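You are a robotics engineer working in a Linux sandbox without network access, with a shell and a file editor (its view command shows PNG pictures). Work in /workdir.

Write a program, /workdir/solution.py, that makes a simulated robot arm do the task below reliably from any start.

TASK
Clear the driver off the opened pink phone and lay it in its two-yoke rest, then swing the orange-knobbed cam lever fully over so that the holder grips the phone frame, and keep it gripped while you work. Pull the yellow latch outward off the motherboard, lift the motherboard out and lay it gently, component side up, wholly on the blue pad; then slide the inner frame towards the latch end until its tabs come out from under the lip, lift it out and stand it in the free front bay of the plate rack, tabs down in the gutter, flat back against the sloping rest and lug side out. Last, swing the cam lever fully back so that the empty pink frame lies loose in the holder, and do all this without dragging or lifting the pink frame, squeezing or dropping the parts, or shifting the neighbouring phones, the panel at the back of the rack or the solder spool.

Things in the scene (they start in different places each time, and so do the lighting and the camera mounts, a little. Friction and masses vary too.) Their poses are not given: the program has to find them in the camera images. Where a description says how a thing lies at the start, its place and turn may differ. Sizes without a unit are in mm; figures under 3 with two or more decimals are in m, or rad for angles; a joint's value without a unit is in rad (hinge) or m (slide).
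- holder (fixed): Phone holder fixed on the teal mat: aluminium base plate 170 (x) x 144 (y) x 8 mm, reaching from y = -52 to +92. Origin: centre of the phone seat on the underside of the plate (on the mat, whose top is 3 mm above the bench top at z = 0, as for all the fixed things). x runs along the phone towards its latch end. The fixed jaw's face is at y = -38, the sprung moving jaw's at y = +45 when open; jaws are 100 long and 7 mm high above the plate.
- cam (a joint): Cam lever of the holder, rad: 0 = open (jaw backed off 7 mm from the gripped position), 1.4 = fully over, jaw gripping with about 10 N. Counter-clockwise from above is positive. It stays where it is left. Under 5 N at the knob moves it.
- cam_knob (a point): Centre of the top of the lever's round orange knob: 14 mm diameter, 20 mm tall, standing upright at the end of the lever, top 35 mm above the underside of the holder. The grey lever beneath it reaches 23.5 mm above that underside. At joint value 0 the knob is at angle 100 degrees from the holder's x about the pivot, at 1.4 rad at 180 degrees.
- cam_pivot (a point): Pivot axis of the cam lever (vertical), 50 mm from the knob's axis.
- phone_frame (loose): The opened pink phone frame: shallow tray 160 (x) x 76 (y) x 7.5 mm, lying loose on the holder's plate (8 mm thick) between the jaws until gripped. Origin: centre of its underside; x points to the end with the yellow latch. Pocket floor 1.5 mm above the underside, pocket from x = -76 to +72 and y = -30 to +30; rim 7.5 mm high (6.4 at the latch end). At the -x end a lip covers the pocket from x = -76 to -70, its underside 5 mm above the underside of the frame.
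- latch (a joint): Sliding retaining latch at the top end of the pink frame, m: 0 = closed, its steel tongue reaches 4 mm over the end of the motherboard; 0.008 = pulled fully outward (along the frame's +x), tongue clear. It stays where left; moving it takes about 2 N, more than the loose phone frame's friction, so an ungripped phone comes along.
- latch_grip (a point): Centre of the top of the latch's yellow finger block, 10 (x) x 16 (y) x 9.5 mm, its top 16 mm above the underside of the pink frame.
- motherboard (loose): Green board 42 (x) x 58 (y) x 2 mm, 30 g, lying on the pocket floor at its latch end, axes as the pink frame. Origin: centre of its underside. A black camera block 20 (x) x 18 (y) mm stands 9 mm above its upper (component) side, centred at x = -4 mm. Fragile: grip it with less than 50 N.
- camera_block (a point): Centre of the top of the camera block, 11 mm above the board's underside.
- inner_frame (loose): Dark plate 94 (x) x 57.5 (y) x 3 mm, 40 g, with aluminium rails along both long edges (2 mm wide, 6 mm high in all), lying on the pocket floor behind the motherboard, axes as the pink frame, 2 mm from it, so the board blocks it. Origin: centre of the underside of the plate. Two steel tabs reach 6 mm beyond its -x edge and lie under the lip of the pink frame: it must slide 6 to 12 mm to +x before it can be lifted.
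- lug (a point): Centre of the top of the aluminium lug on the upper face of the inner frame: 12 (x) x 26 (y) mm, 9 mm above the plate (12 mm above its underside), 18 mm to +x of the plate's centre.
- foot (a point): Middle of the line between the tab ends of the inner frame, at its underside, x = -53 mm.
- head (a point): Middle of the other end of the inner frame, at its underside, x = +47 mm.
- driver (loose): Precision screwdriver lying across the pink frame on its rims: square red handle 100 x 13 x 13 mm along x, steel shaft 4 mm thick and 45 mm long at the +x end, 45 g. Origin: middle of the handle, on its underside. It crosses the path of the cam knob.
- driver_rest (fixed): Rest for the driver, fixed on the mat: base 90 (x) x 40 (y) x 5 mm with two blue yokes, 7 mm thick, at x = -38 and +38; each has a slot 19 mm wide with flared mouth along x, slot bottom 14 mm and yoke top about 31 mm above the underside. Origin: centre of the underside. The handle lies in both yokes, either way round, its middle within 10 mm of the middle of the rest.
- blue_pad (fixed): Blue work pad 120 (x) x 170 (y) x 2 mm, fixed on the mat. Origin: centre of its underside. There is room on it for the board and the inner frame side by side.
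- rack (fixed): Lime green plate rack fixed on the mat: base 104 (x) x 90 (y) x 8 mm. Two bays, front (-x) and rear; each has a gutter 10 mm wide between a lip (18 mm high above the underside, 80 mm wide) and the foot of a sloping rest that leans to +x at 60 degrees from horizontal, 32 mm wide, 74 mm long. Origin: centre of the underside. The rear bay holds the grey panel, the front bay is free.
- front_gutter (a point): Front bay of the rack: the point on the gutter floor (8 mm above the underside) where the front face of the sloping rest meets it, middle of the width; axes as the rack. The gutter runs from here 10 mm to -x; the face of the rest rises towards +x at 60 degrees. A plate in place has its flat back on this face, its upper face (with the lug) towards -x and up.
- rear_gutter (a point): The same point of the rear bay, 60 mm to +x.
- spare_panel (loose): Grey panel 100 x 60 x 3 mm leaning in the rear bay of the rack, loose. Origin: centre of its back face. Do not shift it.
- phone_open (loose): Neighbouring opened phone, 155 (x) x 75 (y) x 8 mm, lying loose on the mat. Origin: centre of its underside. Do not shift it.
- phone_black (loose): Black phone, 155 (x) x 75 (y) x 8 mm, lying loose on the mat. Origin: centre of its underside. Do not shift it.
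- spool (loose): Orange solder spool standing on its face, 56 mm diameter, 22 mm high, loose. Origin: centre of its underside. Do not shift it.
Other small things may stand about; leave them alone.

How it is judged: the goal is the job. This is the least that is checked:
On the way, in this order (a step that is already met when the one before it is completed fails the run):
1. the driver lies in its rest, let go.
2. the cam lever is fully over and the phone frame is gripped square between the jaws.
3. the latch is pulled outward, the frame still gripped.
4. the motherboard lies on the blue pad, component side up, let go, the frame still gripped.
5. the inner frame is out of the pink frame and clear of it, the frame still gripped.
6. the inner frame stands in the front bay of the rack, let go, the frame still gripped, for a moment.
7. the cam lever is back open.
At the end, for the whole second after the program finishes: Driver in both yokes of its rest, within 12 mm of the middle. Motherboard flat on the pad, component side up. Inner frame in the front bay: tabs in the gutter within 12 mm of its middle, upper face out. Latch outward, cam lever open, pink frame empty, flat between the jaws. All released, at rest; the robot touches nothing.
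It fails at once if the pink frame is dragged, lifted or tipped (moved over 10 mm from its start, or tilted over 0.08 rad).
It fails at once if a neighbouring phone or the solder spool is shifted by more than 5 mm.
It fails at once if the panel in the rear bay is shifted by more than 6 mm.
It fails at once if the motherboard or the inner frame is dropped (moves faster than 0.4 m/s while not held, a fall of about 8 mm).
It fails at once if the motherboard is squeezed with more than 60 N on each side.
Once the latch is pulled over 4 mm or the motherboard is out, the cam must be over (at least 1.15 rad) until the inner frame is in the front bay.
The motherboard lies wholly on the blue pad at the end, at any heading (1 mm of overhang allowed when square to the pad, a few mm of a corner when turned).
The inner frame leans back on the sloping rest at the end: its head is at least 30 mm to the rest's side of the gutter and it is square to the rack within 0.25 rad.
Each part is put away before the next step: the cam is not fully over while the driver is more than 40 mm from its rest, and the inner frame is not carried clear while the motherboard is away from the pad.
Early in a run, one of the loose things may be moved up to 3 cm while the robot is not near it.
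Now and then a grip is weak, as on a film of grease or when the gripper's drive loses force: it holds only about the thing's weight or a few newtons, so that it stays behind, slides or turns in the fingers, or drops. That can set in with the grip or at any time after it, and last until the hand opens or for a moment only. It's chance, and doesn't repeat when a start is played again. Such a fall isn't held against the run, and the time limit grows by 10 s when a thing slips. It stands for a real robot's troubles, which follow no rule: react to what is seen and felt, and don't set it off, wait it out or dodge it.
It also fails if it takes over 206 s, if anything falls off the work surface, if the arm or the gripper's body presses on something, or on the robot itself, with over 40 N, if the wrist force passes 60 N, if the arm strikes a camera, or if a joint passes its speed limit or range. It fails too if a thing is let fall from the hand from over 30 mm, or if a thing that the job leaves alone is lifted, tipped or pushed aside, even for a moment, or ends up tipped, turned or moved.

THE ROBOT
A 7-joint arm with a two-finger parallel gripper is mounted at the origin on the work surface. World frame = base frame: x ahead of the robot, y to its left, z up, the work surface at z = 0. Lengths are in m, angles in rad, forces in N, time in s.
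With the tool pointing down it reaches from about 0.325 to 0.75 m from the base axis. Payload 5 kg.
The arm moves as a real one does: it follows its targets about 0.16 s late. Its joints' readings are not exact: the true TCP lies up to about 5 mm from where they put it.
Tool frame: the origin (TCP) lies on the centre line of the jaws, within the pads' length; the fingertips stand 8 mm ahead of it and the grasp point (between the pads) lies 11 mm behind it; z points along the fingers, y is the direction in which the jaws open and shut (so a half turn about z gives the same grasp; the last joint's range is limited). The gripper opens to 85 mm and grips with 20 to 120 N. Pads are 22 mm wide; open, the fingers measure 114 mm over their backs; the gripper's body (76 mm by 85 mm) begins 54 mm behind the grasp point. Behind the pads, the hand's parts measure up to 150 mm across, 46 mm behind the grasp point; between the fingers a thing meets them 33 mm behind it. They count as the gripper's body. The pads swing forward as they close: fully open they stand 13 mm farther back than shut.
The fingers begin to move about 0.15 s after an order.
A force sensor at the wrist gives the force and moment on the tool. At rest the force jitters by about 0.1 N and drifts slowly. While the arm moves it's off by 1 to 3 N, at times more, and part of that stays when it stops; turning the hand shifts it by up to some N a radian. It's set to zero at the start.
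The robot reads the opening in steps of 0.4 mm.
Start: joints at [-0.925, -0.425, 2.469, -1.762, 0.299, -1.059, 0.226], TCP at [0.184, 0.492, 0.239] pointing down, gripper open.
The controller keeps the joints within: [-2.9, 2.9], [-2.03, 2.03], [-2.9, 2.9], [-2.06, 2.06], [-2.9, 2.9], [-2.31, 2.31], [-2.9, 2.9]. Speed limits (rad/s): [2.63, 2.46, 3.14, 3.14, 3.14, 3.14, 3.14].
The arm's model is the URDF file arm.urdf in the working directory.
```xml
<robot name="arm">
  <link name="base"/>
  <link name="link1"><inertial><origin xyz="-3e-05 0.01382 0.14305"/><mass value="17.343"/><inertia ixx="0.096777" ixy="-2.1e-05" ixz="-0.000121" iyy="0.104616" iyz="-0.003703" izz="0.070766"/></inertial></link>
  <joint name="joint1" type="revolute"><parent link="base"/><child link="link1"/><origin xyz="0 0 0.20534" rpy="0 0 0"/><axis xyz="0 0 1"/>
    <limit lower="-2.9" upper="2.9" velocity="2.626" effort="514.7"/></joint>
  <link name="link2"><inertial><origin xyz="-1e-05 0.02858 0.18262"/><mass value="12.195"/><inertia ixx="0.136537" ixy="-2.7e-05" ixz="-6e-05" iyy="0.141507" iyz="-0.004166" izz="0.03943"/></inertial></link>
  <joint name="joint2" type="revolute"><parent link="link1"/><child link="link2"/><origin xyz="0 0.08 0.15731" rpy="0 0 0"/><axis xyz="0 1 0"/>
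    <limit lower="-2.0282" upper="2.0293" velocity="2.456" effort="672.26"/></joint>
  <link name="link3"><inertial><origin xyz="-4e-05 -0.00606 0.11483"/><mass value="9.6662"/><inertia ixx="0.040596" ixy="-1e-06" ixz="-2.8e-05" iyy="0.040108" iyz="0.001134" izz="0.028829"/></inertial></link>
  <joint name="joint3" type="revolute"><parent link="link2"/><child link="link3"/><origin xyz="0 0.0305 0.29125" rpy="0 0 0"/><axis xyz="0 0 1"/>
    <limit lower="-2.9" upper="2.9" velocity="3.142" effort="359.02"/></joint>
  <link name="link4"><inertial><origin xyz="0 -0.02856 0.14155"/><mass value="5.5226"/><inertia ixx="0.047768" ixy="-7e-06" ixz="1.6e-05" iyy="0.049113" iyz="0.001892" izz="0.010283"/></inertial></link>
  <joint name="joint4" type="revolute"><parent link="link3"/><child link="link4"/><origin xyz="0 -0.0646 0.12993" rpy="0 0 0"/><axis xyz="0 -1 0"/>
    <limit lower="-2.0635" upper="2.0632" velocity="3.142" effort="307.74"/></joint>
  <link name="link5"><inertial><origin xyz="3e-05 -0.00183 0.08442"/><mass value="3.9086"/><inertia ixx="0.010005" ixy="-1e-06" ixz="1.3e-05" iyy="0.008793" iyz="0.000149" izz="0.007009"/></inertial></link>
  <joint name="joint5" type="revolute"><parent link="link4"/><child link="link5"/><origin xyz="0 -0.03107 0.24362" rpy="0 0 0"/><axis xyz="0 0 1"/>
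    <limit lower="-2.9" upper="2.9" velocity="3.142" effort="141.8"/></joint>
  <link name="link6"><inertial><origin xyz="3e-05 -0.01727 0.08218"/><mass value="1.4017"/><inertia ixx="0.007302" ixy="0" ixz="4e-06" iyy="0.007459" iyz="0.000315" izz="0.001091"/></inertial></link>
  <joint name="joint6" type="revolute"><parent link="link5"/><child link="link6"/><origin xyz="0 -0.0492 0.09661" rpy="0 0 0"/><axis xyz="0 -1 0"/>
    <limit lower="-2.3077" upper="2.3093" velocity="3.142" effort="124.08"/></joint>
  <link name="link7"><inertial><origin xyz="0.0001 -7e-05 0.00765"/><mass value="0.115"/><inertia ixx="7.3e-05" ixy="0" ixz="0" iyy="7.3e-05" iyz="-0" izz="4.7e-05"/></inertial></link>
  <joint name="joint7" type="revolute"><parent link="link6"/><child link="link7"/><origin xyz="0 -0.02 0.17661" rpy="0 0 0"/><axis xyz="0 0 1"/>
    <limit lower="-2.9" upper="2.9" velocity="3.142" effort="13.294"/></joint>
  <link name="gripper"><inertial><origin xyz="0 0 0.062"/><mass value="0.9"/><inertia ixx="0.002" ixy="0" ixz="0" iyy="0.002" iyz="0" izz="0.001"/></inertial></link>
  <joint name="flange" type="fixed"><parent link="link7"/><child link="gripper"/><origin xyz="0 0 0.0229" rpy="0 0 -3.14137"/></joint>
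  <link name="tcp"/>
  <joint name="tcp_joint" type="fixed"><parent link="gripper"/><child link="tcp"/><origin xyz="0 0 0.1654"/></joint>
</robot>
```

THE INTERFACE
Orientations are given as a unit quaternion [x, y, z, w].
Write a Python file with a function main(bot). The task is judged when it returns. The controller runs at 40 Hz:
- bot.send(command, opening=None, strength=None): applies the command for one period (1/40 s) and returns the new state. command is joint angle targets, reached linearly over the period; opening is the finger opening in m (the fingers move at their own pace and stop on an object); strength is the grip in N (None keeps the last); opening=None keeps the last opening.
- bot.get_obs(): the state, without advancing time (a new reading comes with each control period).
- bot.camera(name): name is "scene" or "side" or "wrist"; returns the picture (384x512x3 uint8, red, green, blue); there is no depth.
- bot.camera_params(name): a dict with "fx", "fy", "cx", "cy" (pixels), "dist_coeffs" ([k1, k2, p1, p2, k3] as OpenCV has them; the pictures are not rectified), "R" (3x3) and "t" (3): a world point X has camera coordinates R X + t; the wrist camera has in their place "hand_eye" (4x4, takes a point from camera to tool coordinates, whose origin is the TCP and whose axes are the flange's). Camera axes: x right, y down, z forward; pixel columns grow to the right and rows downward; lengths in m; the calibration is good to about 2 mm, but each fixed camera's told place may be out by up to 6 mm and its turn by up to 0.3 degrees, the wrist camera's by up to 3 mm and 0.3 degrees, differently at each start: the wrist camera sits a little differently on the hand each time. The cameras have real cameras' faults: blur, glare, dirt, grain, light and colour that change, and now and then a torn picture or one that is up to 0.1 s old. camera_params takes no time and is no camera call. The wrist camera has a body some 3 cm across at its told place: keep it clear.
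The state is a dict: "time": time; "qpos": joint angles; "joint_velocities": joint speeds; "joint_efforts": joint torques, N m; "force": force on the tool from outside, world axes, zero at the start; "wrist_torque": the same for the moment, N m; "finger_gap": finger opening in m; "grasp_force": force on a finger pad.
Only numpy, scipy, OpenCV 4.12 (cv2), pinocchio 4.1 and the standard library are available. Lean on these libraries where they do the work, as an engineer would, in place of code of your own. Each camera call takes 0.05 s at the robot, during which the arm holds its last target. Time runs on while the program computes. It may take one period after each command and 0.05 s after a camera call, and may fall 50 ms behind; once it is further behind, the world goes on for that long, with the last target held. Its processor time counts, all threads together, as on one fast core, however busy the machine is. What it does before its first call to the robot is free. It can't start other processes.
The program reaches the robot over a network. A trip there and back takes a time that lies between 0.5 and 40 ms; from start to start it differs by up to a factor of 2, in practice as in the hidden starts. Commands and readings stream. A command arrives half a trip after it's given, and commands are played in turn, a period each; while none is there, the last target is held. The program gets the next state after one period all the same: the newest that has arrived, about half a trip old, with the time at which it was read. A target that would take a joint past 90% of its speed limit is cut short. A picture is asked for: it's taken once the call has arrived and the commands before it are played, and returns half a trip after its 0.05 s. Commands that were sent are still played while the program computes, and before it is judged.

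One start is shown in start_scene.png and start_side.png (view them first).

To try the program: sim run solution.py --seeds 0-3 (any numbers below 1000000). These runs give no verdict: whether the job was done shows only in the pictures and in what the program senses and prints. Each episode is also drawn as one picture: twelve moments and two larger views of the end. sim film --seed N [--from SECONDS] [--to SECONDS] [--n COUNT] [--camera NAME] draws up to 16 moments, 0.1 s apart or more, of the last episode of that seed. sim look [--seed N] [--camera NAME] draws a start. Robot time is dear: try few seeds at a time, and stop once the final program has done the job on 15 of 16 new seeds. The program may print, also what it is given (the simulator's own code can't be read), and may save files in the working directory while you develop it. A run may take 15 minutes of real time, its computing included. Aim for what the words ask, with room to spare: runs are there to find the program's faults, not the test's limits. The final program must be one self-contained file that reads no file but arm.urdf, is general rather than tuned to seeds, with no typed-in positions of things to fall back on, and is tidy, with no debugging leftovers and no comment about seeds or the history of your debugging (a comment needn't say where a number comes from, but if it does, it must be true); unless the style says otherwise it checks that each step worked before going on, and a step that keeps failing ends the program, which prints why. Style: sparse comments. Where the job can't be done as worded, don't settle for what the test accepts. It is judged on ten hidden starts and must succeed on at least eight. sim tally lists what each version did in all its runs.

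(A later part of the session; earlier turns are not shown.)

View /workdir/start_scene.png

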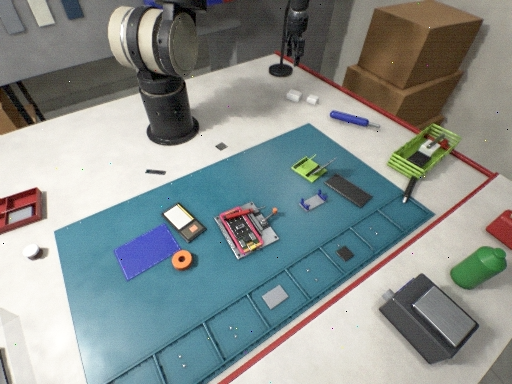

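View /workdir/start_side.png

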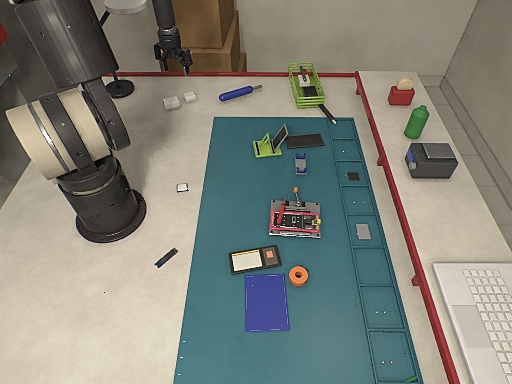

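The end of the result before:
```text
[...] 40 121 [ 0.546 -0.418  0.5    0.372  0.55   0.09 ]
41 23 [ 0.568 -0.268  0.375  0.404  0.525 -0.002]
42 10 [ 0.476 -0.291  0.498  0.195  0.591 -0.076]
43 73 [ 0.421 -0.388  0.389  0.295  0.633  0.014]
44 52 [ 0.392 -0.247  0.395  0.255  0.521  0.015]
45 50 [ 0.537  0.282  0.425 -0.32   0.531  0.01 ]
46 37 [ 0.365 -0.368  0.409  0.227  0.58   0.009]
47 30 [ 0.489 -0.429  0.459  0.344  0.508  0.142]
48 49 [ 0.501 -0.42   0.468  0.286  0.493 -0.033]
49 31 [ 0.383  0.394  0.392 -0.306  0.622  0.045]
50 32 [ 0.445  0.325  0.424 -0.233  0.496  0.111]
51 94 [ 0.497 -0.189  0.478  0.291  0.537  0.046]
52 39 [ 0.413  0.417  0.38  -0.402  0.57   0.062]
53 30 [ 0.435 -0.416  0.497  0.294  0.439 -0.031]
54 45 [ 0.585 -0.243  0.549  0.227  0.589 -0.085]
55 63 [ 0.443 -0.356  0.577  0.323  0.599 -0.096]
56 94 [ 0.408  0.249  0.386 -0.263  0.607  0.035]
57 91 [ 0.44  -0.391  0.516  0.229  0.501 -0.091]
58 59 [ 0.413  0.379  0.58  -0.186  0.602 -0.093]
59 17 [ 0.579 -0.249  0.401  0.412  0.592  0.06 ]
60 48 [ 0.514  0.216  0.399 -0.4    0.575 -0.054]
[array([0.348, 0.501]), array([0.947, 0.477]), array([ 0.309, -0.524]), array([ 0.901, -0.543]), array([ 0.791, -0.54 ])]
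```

```bash
cd /workdir; cat > dev/k2.py <<'E'
import numpy as np, pinocchio as pin
np.set_printoptions(precision=2,suppress=True,linewidth=170)
m=pin.buildModelFromUrdf('arm.urdf');d=m.createData();F=m.getFrameId('tcp')
LIM=np.array([2.9,2.03,2.9,2.06,2.9,2.31,2.9])
def fk(q):
    pin.framesForwardKinematics(m,d,q);return d.oMf[F].homogeneous.copy()
for q3 in np.arange(-3,3.1,.5):
    r=[]
    for q4 in (-2.0,-.3):
      for q5 in (0,1.5,-1.5):
        T=fk(np.array([0,.5,q3,q4,q5,-1,0]));w=T[:3,3]-.365*T[:3,2];r.append(np.linalg.norm(w-[0,0,.3626]))
    print(q3,np.array(r)*100)
def ik(T,q,n=150):
    q=q.copy()
    for i in range(n):
        C=fk(q);e=np.r_[T[:3,3]-C[:3,3],pin.log3(T[:3,:3]@C[:3,:3].T)]
        J=pin.computeFrameJacobian(m,d,q,F,pin.LOCAL_WORLD_ALIGNED)
        g=np.sign(q)*np.maximum(abs(q)-LIM+.25,0)*1.+np.array([0,0,.02,0,0,0,0])*q
        if i>n-10:g*=0
        Jp=J.T@np.linalg.inv(J@J.T+1e-5*np.eye(6))
        dq=Jp@e-(g-Jp@J@g)
        q+=dq*min(1,.2/(1e-9+np.abs(dq).max()))
    return q,np.linalg.norm(e)
qn=np.array([0,.2,0,-1.8,0,-1.14,0])
def Ry(a):return pin.exp3(np.array([0,a,0.]))
def Rx(a):return pin.exp3(np.array([a,0,0.]))
def Rz(a):return pin.exp3(np.array([0,0,a*1.]))
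for p in [(.375,.19),(.375,-.19),(.375,.3),(.375,-.3),(.375,.42),(.375,-.42),(.48,.2),(.48,-.2),(.48,.4),(.57,.2),(.57,-.2),(.57,-.4)]:
  for yaw in [-.2,.2]:
    for g in [0,15,25,35,45,55]:
      T=np.eye(4);T[:3,3]=(*p,.076);s=np.sign(p[1]);q=qn+np.r_[np.arctan2(p[1],p[0]),0,0,0,0,0,0]
      for t in (0,20,40,60):
        T[:3,:3]=Rz(yaw)@Ry(-np.radians(t))@Rx(-s*np.radians(g))@Rz(s*np.pi/2)@np.diag([1,-1,-1])
        q,e=ik(T,q)
      if (LIM-abs(q)).min()>.04 and e<1e-4:break
    print(p,yaw,g,q,round(e,4))
E
python3 dev/k2.py
```

```text
-3.0 [48.97 40.18 51.51 79.96 77.05 79.51]
-2.5 [44.9  35.89 47.64 78.88 75.67 79.02]
-2.0 [40.79 31.78 44.18 77.55 74.34 78.33]
-1.5 [37.76 29.1  42.16 76.26 73.39 77.59]
-1.0 [36.9  28.97 42.31 75.36 73.07 76.99]
-0.5 [38.55 31.44 44.56 75.08 73.46 76.68]
0.0 [42.06 35.48 48.13 75.49 74.47 76.75]
0.5 [46.27 39.79 51.98 76.49 75.83 77.16]
1.0 [50.12 43.39 55.2  77.8  77.19 77.82]
1.5 [52.82 45.65 57.17 79.11 78.23 78.56]
2.0 [53.91 46.23 57.53 80.11 78.71 79.21]
2.5 [53.24 45.06 56.25 80.55 78.53 79.6 ]
3.0 [50.9  42.3  53.52 80.35 77.72 79.64]
(0.375, 0.19) -0.2 15 [ 2.02  1.79 -0.98 -1.87  0.6  -0.43 -0.09] 0.0
(0.375, 0.19) 0.2 25 [ 2.13  1.87 -0.96 -1.98  0.95 -0.22 -0.53] 0.0
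(0.375, -0.19) -0.2 25 [-0.8   1.45 -0.79 -1.95  1.83 -1.91 -1.29] 0.0
(0.375, -0.19) 0.2 15 [-1.    1.14 -0.41 -1.85  1.46 -1.45 -1.27] 0.0
(0.375, 0.3) -0.2 0 [ 2.1   1.77 -0.98 -1.84  0.58 -0.27 -0.04] 0.0
(0.375, 0.3) 0.2 15 [ 2.14  1.81 -1.   -1.88  0.84 -0.18 -0.47] 0.0
(0.375, -0.3) -0.2 15 [-1.04  1.2  -0.55 -1.88  1.76 -1.54 -1.2 ] 0.0
(0.375, -0.3) 0.2 0 [-1.18  1.07 -0.31 -1.84  1.54 -1.32 -1.29] 0.0
(0.375, 0.42) -0.2 0 [ 1.72  1.18 -0.39 -1.83 -1.15 -0.75  1.25] 0.0
(0.375, 0.42) 0.2 0 [ 2.08  1.7  -0.95 -1.82  0.77  0.07 -0.49] 0.0
(0.375, -0.42) -0.2 0 [-1.19  1.08 -0.37 -1.85  1.86 -1.27 -1.2 ] 0.0
(0.375, -0.42) 0.2 0 [-1.48  1.    0.09 -1.58  1.18 -1.1  -0.93] 0.0
(0.48, 0.2) -0.2 0 [ 1.56  1.38 -0.71 -1.92  1.36  0.36 -1.32] 0.0
(0.48, 0.2) 0.2 25 [ 1.78  1.83 -0.99 -1.85  0.89 -0.04 -0.67] 0.0
(0.48, -0.2) -0.2 15 [-0.48  1.38 -0.81 -2.02  2.23 -1.77 -1.02] 0.0
(0.48, -0.2) 0.2 0 [-0.56  1.28 -0.72 -1.94  2.06 -1.64 -1.21] 0.0
(0.48, 0.4) -0.2 0 [ 1.64  1.36 -0.67 -1.76 -1.18 -0.42  1.24] 0.0
(0.48, 0.4) 0.2 0 [ 1.75  1.58 -0.84 -1.8   0.7   0.32 -0.68] 0.0
(0.57, 0.2) -0.2 0 [ 1.45  1.6  -0.87 -1.81  0.78  0.25 -0.68] 0.0
(0.57, 0.2) 0.2 15 [ 1.27  1.32 -0.58 -1.9   0.92  0.59 -1.32] 0.0
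(0.57, -0.2) -0.2 15 [-0.44  1.18 -0.58 -1.89  2.23 -1.39 -0.95] 0.0
(0.57, -0.2) 0.2 0 [-0.63  1.06 -0.34 -1.85  1.99 -1.19 -1.16] 0.0
(0.57, -0.4) -0.2 15 [-1.13  1.03  0.1  -1.52  1.53 -0.88 -0.73] 0.0
(0.57, -0.4) 0.2 0 [-1.14  1.04  0.12 -1.42  1.35 -0.91 -0.75] 0.0
```

```bash
cd /workdir; mkdir -p data; cat > dev/a_arm.py <<'E'
"""Phone teardown: driver, cam, latch, motherboard, inner frame, cam."""
import cv2
import numpy as np
import pinocchio as pin
from scipy.optimize import least_squares

cv2.setNumThreads(1)

MM = 1e-3
DT = 1 / 40
UP = np.array([0.0, 0.0, 1.0])
Q_LIMIT = np.array([2.9, 2.03, 2.9, 2.06, 2.9, 2.31, 2.9])
Q_READY = np.array([0.0, 0.3, 0.0, -1.6, 0.0, -1.24, 0.0])


class Failure(Exception):
    pass


# ---------------------------------------------------------------- geometry

def shift(x=0.0, y=0.0, z=0.0):
    """Translation, given in mm."""
    T = np.eye(4)
    T[:3, 3] = np.array([x, y, z]) * MM
    return T


def turn(x=0.0, y=0.0, z=0.0):
    T = np.eye(4)
    T[:3, :3] = pin.exp3(np.array([x, y, z], float))
    return T


DOWN = turn(x=np.pi)


def level(position, heading):
    T = turn(z=heading)
    T[:3, 3] = position
    return T


def heading_of(T):
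    return np.arctan2(T[1, 0], T[0, 0])


def wrap(angle, period=2 * np.pi):
    return (angle + period / 2) % period - period / 2


def at_height(T, z):
    T = T.copy()
    T[2, 3] = z
    return T


def inv(T):
    return np.linalg.inv(T)


def apply(T, points):
    return np.asarray(points, float) @ T[:3, :3].T + T[:3, 3]


def blend(A, B, s):
    T = np.eye(4)
    T[:3, :3] = A[:3, :3] @ pin.exp3(s * pin.log3(A[:3, :3].T @ B[:3, :3]))
    T[:3, 3] = A[:3, 3] + s * (B[:3, 3] - A[:3, 3])
    return T


def separation(A, B):
    return (np.linalg.norm(A[:3, 3] - B[:3, 3]),
            np.linalg.norm(pin.log3(A[:3, :3].T @ B[:3, :3])))


def ease(duration):
    s = np.linspace(0, 1, max(2, int(np.ceil(duration / DT))) + 1)[1:]
    return s ** 3 * (10 - 15 * s + 6 * s ** 2)


# ---------------------------------------------------------------- arm

class Kinematics:
    def __init__(self):
        self.model = pin.buildModelFromUrdf("arm.urdf")
        self.data = self.model.createData()
        self.tcp = self.model.getFrameId("tcp")

    def forward(self, q):
        pin.framesForwardKinematics(self.model, self.data, q)
        return self.data.oMf[self.tcp].homogeneous.copy()

    def inverse(self, T, q, relax=0):
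        """Solve from q; `relax` iterations also ease the posture away from the limits."""
        q = q.copy()
        for i in range(relax + 25):
            C = self.forward(q)
            error = np.r_[T[:3, 3] - C[:3, 3], pin.log3(T[:3, :3] @ C[:3, :3].T)]
            if i >= relax and np.abs(error).max() < 1e-6:
                break
            J = pin.computeFrameJacobian(self.model, self.data, q, self.tcp, pin.LOCAL_WORLD_ALIGNED)
            freedom = np.clip((Q_LIMIT - np.abs(q) - 0.02) / 0.1, 1e-2, 1.0) ** 2 if i >= relax else np.ones(7)
            Jw = J.T * freedom[:, None]
            J_inv = Jw @ np.linalg.inv(J @ Jw + 1e-7 * np.eye(6))
            step = J_inv @ error
            if i < relax:
                pull = np.sign(q) * np.maximum(np.abs(q) - Q_LIMIT + 0.2, 0)
                pull[2] += 0.04 * q[2]
                step -= 1.5 * (pull - J_inv @ (J @ pull))
            q += step * min(1.0, 0.2 / (np.abs(step).max() + 1e-12))
        if np.abs(error).max() > 2e-4 or (np.abs(q) > Q_LIMIT - 0.012).any():
            return None
        return q


class Arm:
    def __init__(self, bot, kin):
        self.bot, self.kin = bot, kin
        self.state = bot.get_obs()
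        self.q = np.array(self.state["qpos"])

    @property
    def pose(self):
        return self.kin.forward(self.q)

    def send(self, q, opening=None, strength=None):
        self.q = q
        self.state = self.bot.send(q, opening, strength)

    def step(self, T):
        q = self.kin.inverse(T, self.q)
        if q is None or np.abs(q - self.q).max() > 2.0 * DT:
            raise Failure("the arm cannot follow the path")
        self.send(q)

    def wait(self, duration):
        for _ in range(round(duration / DT)):
            self.send(self.q)

    def swing(self, q, speed=0.8):
        start = self.q
        for s in ease(max(0.6, np.abs(q - start).max() / speed)):
            self.send(start + s * (q - start))

    def posture(self, T):
        q = Q_READY.copy()
        q[0] = np.arctan2(T[1, 3], T[0, 3])
        q[6] = wrap(q[0] - heading_of(T))
        return self.kin.inverse(T, q, relax=60)

    def line(self, T, speed=0.12):
        start = self.pose
        distance, angle = separation(start, T)
        for s in ease(max(0.3, distance / speed, angle / 0.7)):
            self.step(blend(start, T, s))
E
cat > dev/t1.py <<'E'

import pickle,time
def main(bot):
    kin=Kinematics();arm=Arm(bot,kin);L={}
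    P={n:bot.camera_params(n) for n in ["scene","side","wrist"]}
    def snap(tag,n="wrist"):
        im=bot.camera(n);L[tag]=(n,im,kin.forward(np.array(bot.get_obs()["qpos"])),arm.pose,dict(arm.state));return im
    for n in P:
        for k in range(3): snap(f"{n}{k}",n)
    im=L["side0"][1];h=cv2.cvtColor(cv2.medianBlur(im,3),cv2.COLOR_RGB2HSV);p=P["side"]
    m=cv2.inRange(h,(165,90,60),(180,255,255));m[:115]=0;m[:,345:]=0;m[:,:175]=0;m=cv2.morphologyEx(m,cv2.MORPH_CLOSE,np.ones((9,9)))
    u,v=cv2.minAreaRect(max(cv2.findContours(m,0,1)[0],key=cv2.contourArea))[0]
    r=p["R"].T@[(u-p["cx"])/p["fx"],(v-p["cy"])/p["fy"],1];c=-p["R"].T@p["t"];H=c+r*(.018-c[2])/r[2]
    for i,y in enumerate([.27,-.27]):
        arm.swing(arm.posture(level([.5,y,.27],0)@DOWN),1.0);arm.wait(.4);snap(f"survey{i}")
    for i,(z,yaw) in enumerate([(.16,0),(.07,0),(.07,1.57),(.07,-1.57)]):
        arm.swing(arm.posture(level([H[0],H[1],z],yaw)@DOWN),1.0);arm.wait(.5);snap(f"holder{i}")
        print(arm.state["time"],arm.state["force"],(L[f"holder{i}"][2]-arm.pose)[:3,3])
    pickle.dump((P,L),open(f"/workdir/data/t1_{int(H[0]*1000)}_{int(H[1]*1000)}.pk","wb"))
E
cat dev/a_arm.py dev/t1.py > dev/run.py; sim run dev/run.py --seeds 0-2; cat > dev/show.py <<'E'
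import pickle,sys,cv2,numpy as np
def sheet(ims,cols=3,s=1,out='dev/m.png'):
    ims=[cv2.resize(i,None,fx=s,fy=s,interpolation=cv2.INTER_CUBIC) for i in ims]
    while len(ims)%cols: ims.append(ims[0]*0)
    cv2.imwrite(out,np.vstack([np.hstack(ims[i:i+cols]) for i in range(0,len(ims),cols)])[:,:,::-1])
E
python3 -c "
import sys,glob;sys.path.append('dev')
from show import *
D=[pickle.load(open(f,'rb'))[1] for f in sorted(glob.glob('data/t1*'))]
sheet([L[k][1] for k in ['wrist0','survey0','survey1','holder0'] for L in D])
sheet([L[k][1] for L in D for k in ['holder1','holder2']],2,1.8,'dev/m2.png')"
```

View /workdir/dev/m.png

View /workdir/dev/m2.png

```text
seed 0: ran (14.41 s)
  peaks (forces smoothed over 0.04 s; joint_speed as a share of its limit): {'wrist_N': 3.3, 'joint_speed': 0.71}
  printed:
    6.025 [ 6.76453602 -6.87296161  0.27882224] [ 0.00045456 -0.00359049  0.00339449]
    7.1917 [ 6.9300203  -6.60774256  0.24302955] [ 0.00120497 -0.0001077   0.0024352 ]
    9.325 [-3.47682604e+00 -5.91321432e-02 -1.28054287e-03] [7.53913219e-06 1.63054978e-05 9.50246165e-06]
    13.0417 [  0.08936702 -16.92644686  -0.02811996] [6.65294147e-06 1.69006685e-05 9.93615467e-06]
seed 1: ran (14.41 s)
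  peaks (forces smoothed over 0.04 s; joint_speed as a share of its limit): {'wrist_N': 3.26, 'joint_speed': 0.71}
  printed:
    6.025 [-6.76570027 -0.04601034 -0.0152533 ] [-0.00030475 -0.00316132  0.00058551]
    7.1917 [-6.85310301 -0.01314706 -0.14389013] [ 1.22815255e-03 -5.29457878e-05  2.19828556e-03]
    9.3333 [1.5735188  1.7079174  0.14184456] [-1.76298476e-05 -3.97386540e-05  1.44820949e-05]
    13.0417 [-8.52367976  8.27278806  0.414981  ] [1.30187301e-05 4.08076750e-06 7.75248313e-06]
seed 2: ran (14.55 s)
  peaks (forces smoothed over 0.04 s; joint_speed as a share of its limit): {'wrist_N': 3.84, 'joint_speed': 0.71}
  printed:
    6.175 [-1.90809399 -1.07194577  0.13775855] [ 0.00081596 -0.00339289 -0.0001289 ]
    7.3333 [-2.47003549 -1.00439683 -0.35152928] [0.00132316 0.00047756 0.00238319]
    9.4667 [ 0.13183379  0.38792479 -0.0113708 ] [-4.43369406e-06  1.20985214e-05  4.21200472e-06]
    13.1833 [-4.15577438  0.81719067  0.04095947] [ 1.77714935e-05 -2.22271241e-05  1.10361257e-05]
seed 0 drawn, picture: /workdir/pics/film_4_0.png
seed 1 drawn, picture: /workdir/pics/film_4_1.png
seed 2 drawn, picture: /workdir/pics/film_4_2.png
3 run
```

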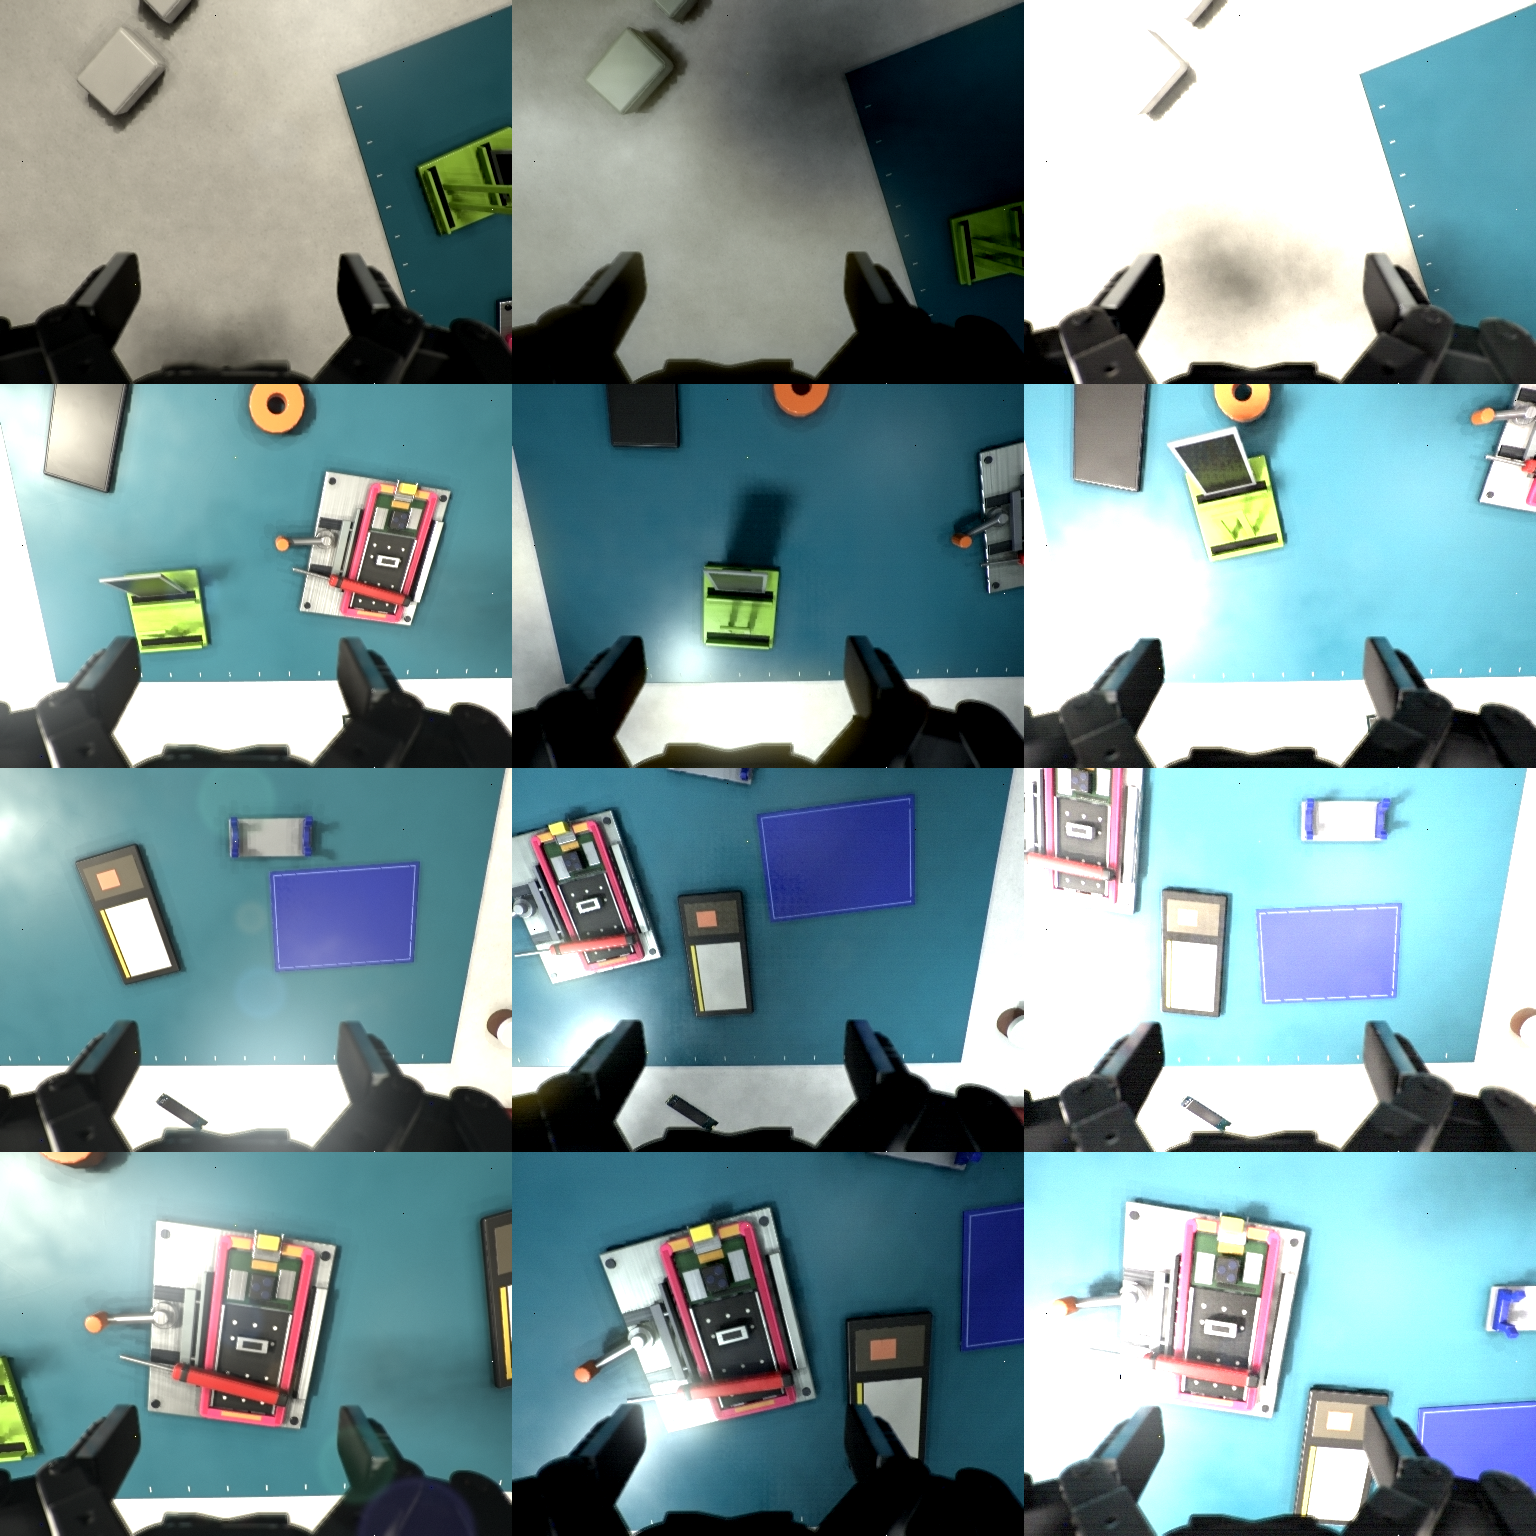

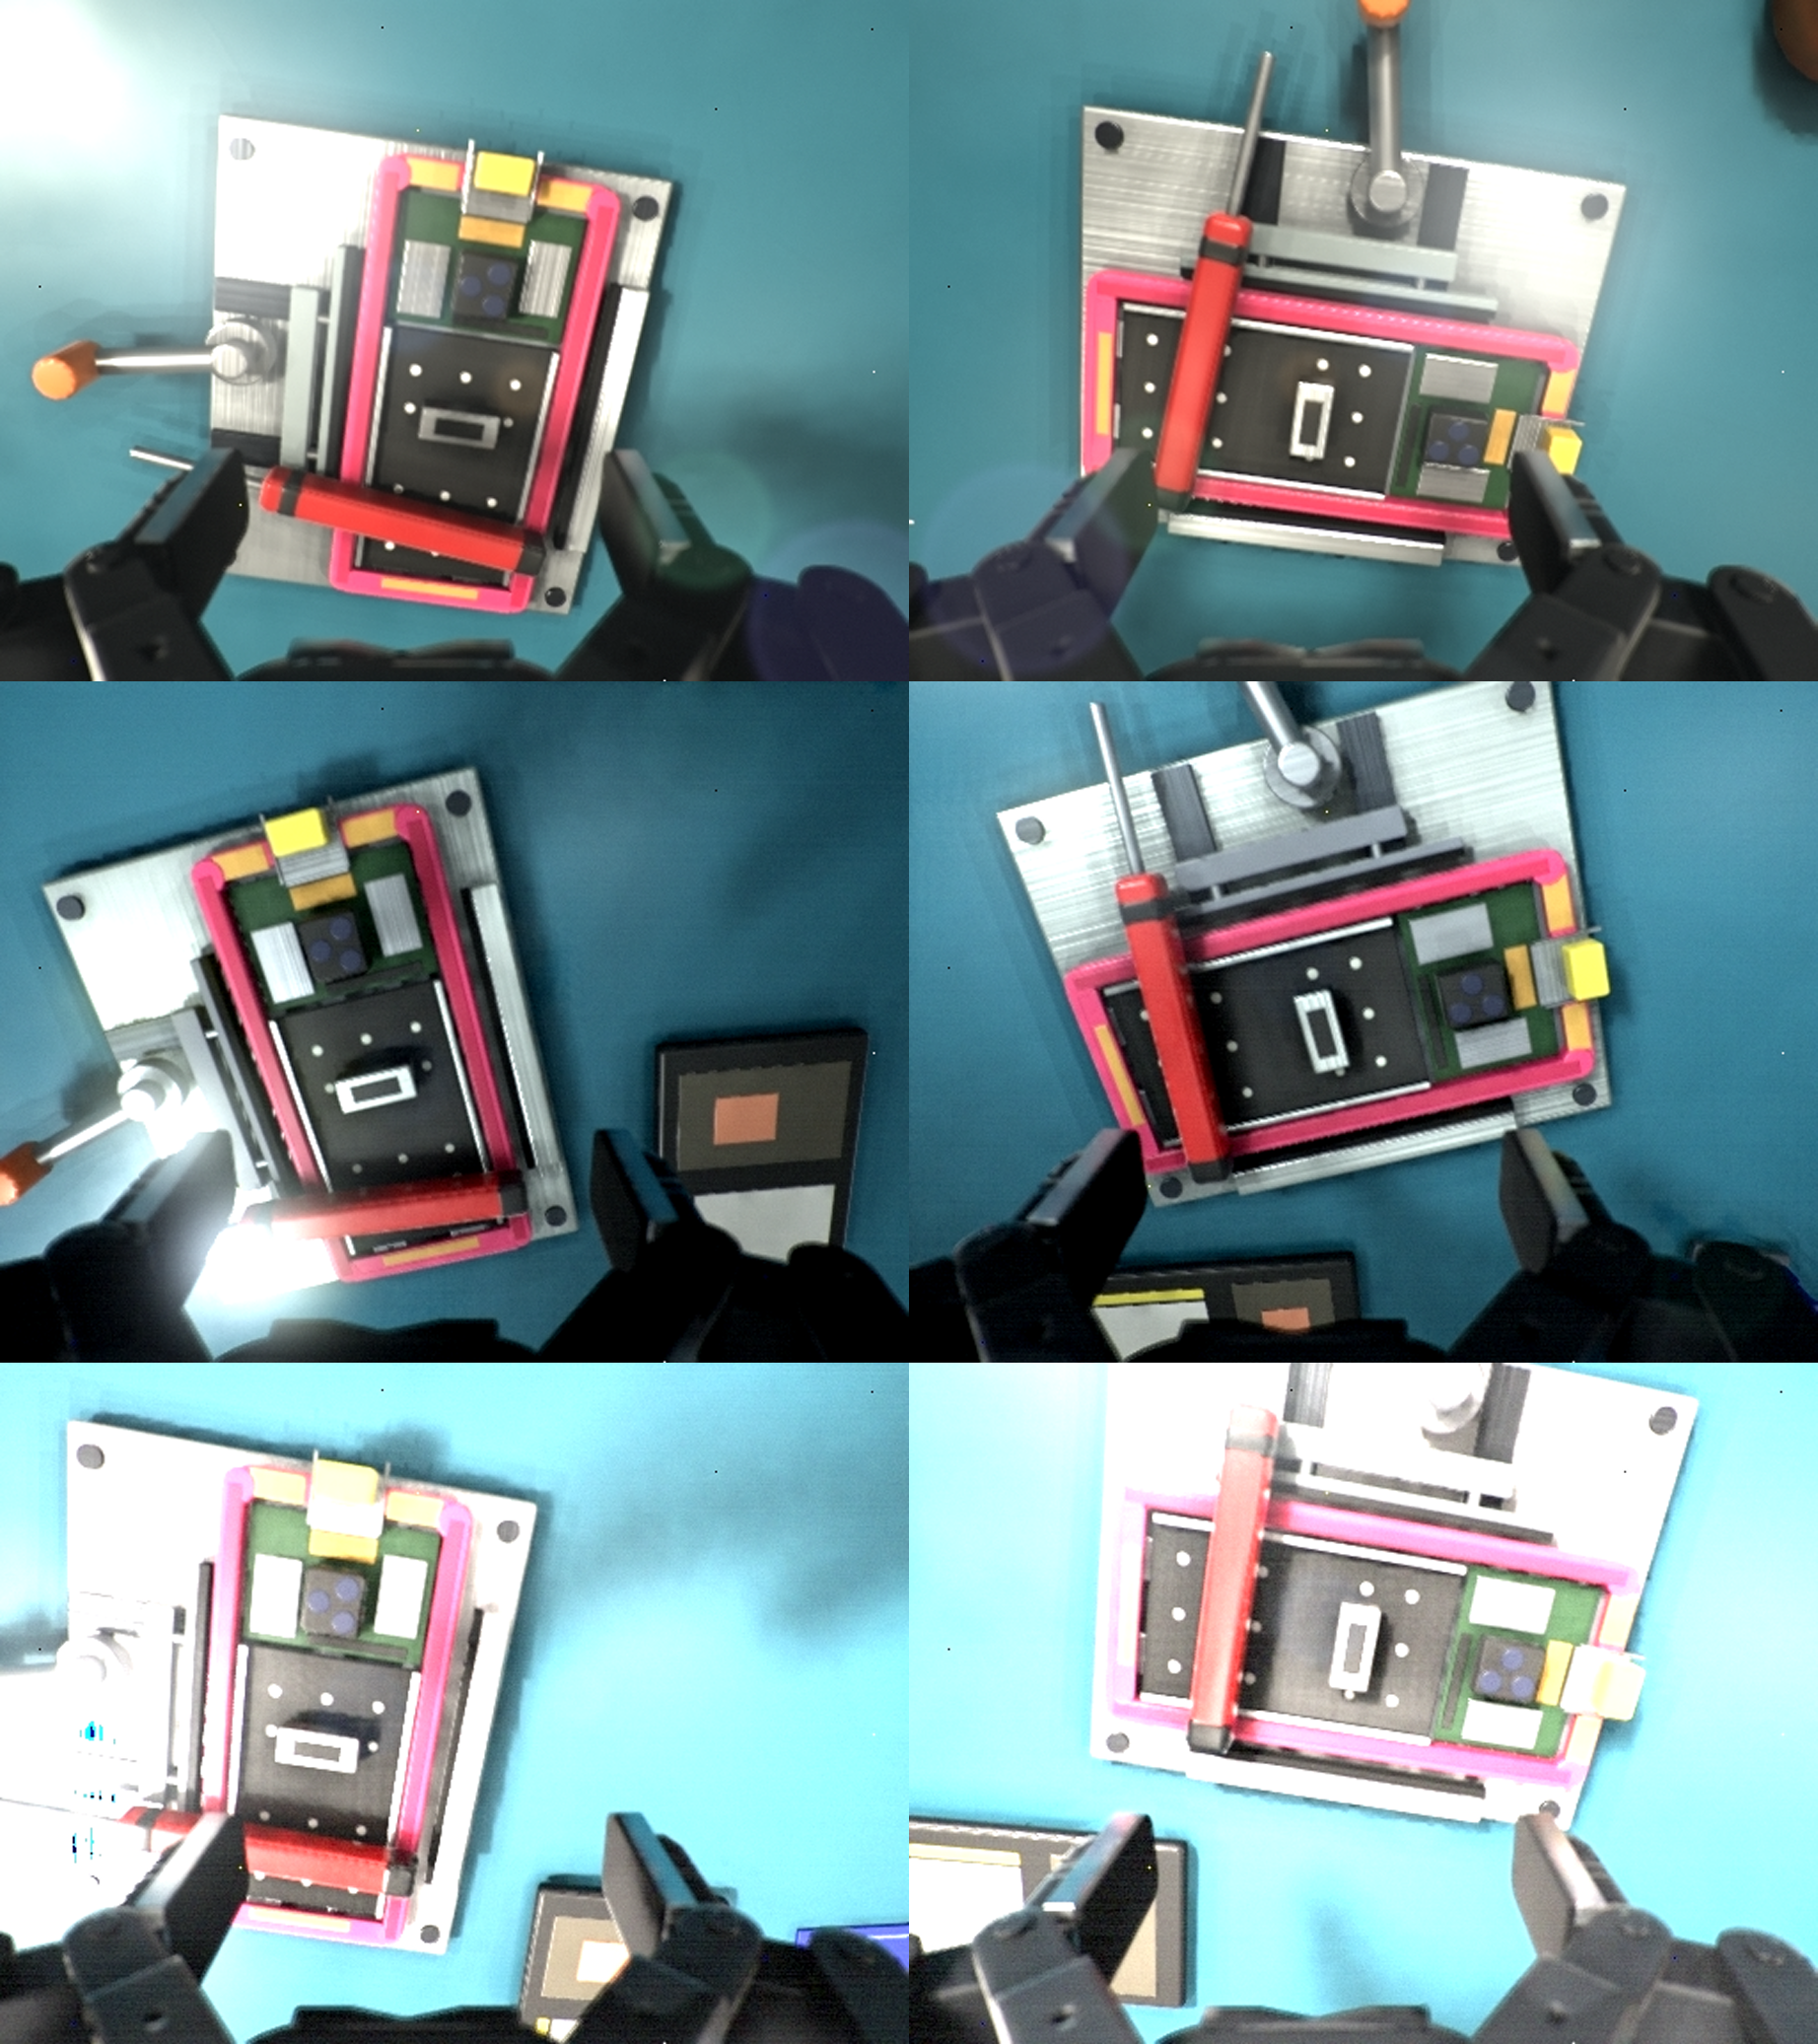

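```bash
cd /workdir; cat > dev/b_view.py <<'E'


# ---------------------------------------------------------------- vision

class View:
    """A picture and the pose of the camera that took it."""

    def __init__(self, image, params, camera):
        self.image = image.astype(np.float32)
        self.params, self.camera = params, camera

    def project(self, points):
        p = self.params
        c = apply(inv(self.camera), points)
        depth = np.maximum(c[..., 2], 1e-3)
        x, y = c[..., 0] / depth, c[..., 1] / depth
        k1, k2, p1, p2, k3 = p["dist_coeffs"]
        r = np.minimum(x * x + y * y, 1.7)
        gain = 1 + r * (k1 + r * (k2 + r * k3))
        u = x * gain + 2 * p1 * x * y + p2 * (r + 2 * x * x)
        v = y * gain + 2 * p2 * x * y + p1 * (r + 2 * y * y)
        return np.stack([p["fx"] * u + p["cx"], p["fy"] * v + p["cy"]], -1)

    def sample(self, pixels):
        return cv2.remap(self.image, pixels.astype(np.float32), None, cv2.INTER_LINEAR,
                         borderMode=cv2.BORDER_REPLICATE)
E
cat > dev/e1.py <<'E'
import sys,glob;sys.path.append('dev')
from show import *
exec(open('dev/a_arm.py').read()+open('dev/b_view.py').read())
np.set_printoptions(precision=4,suppress=True)
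o=[]
for f in sorted(glob.glob('data/t1*')):
    P,L=pickle.load(open(f,'rb'));H=P['wrist']['hand_eye'];print(f,H[:3,3],pin.log3(H[:3,:3]),P['wrist']['fx'])
    v=View(L['wrist0'][1],P['wrist'],H);S=5
    im=cv2.resize((255*(L['wrist0'][1]/255)**.6).astype(np.uint8),None,fx=S,fy=S,interpolation=cv2.INTER_CUBIC)
    for s in (1,-1):
      for x in (11,-11):
        for y in (42.8,50.3):
          for z in (-5,-42.5):
            cv2.circle(im,tuple(((v.project(np.array([x,s*y,z])*MM)+.5)*S).astype(int)),3,(255,0,0),-1)
    o.append(im[235*S:350*S,60*S:420*S])
    print([L[f'wrist{k}'][1].mean() for k in range(3)])
sheet(o,1)
E
python3 dev/e1.py
```

View /workdir/dev/m.png

```text
data/t1_480_120.pk [ 0.0756  0.0077 -0.1349] [-0.237  -0.2375  1.5568] 347.0
[np.float64(123.56645033094618), np.float64(123.569093492296), np.float64(137.91290452745227)]
data/t1_524_-92.pk [ 0.0756  0.0077 -0.1349] [-0.237  -0.2375  1.5568] 347.0
[np.float64(87.53572930230035), np.float64(91.06031629774306), np.float64(81.719724867079)]
data/t1_595_-102.pk [ 0.0756  0.0077 -0.1349] [-0.237  -0.2375  1.5568] 347.0
[np.float64(196.09191216362848), np.float64(196.6521742078993), np.float64(192.36377461751303)]
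```

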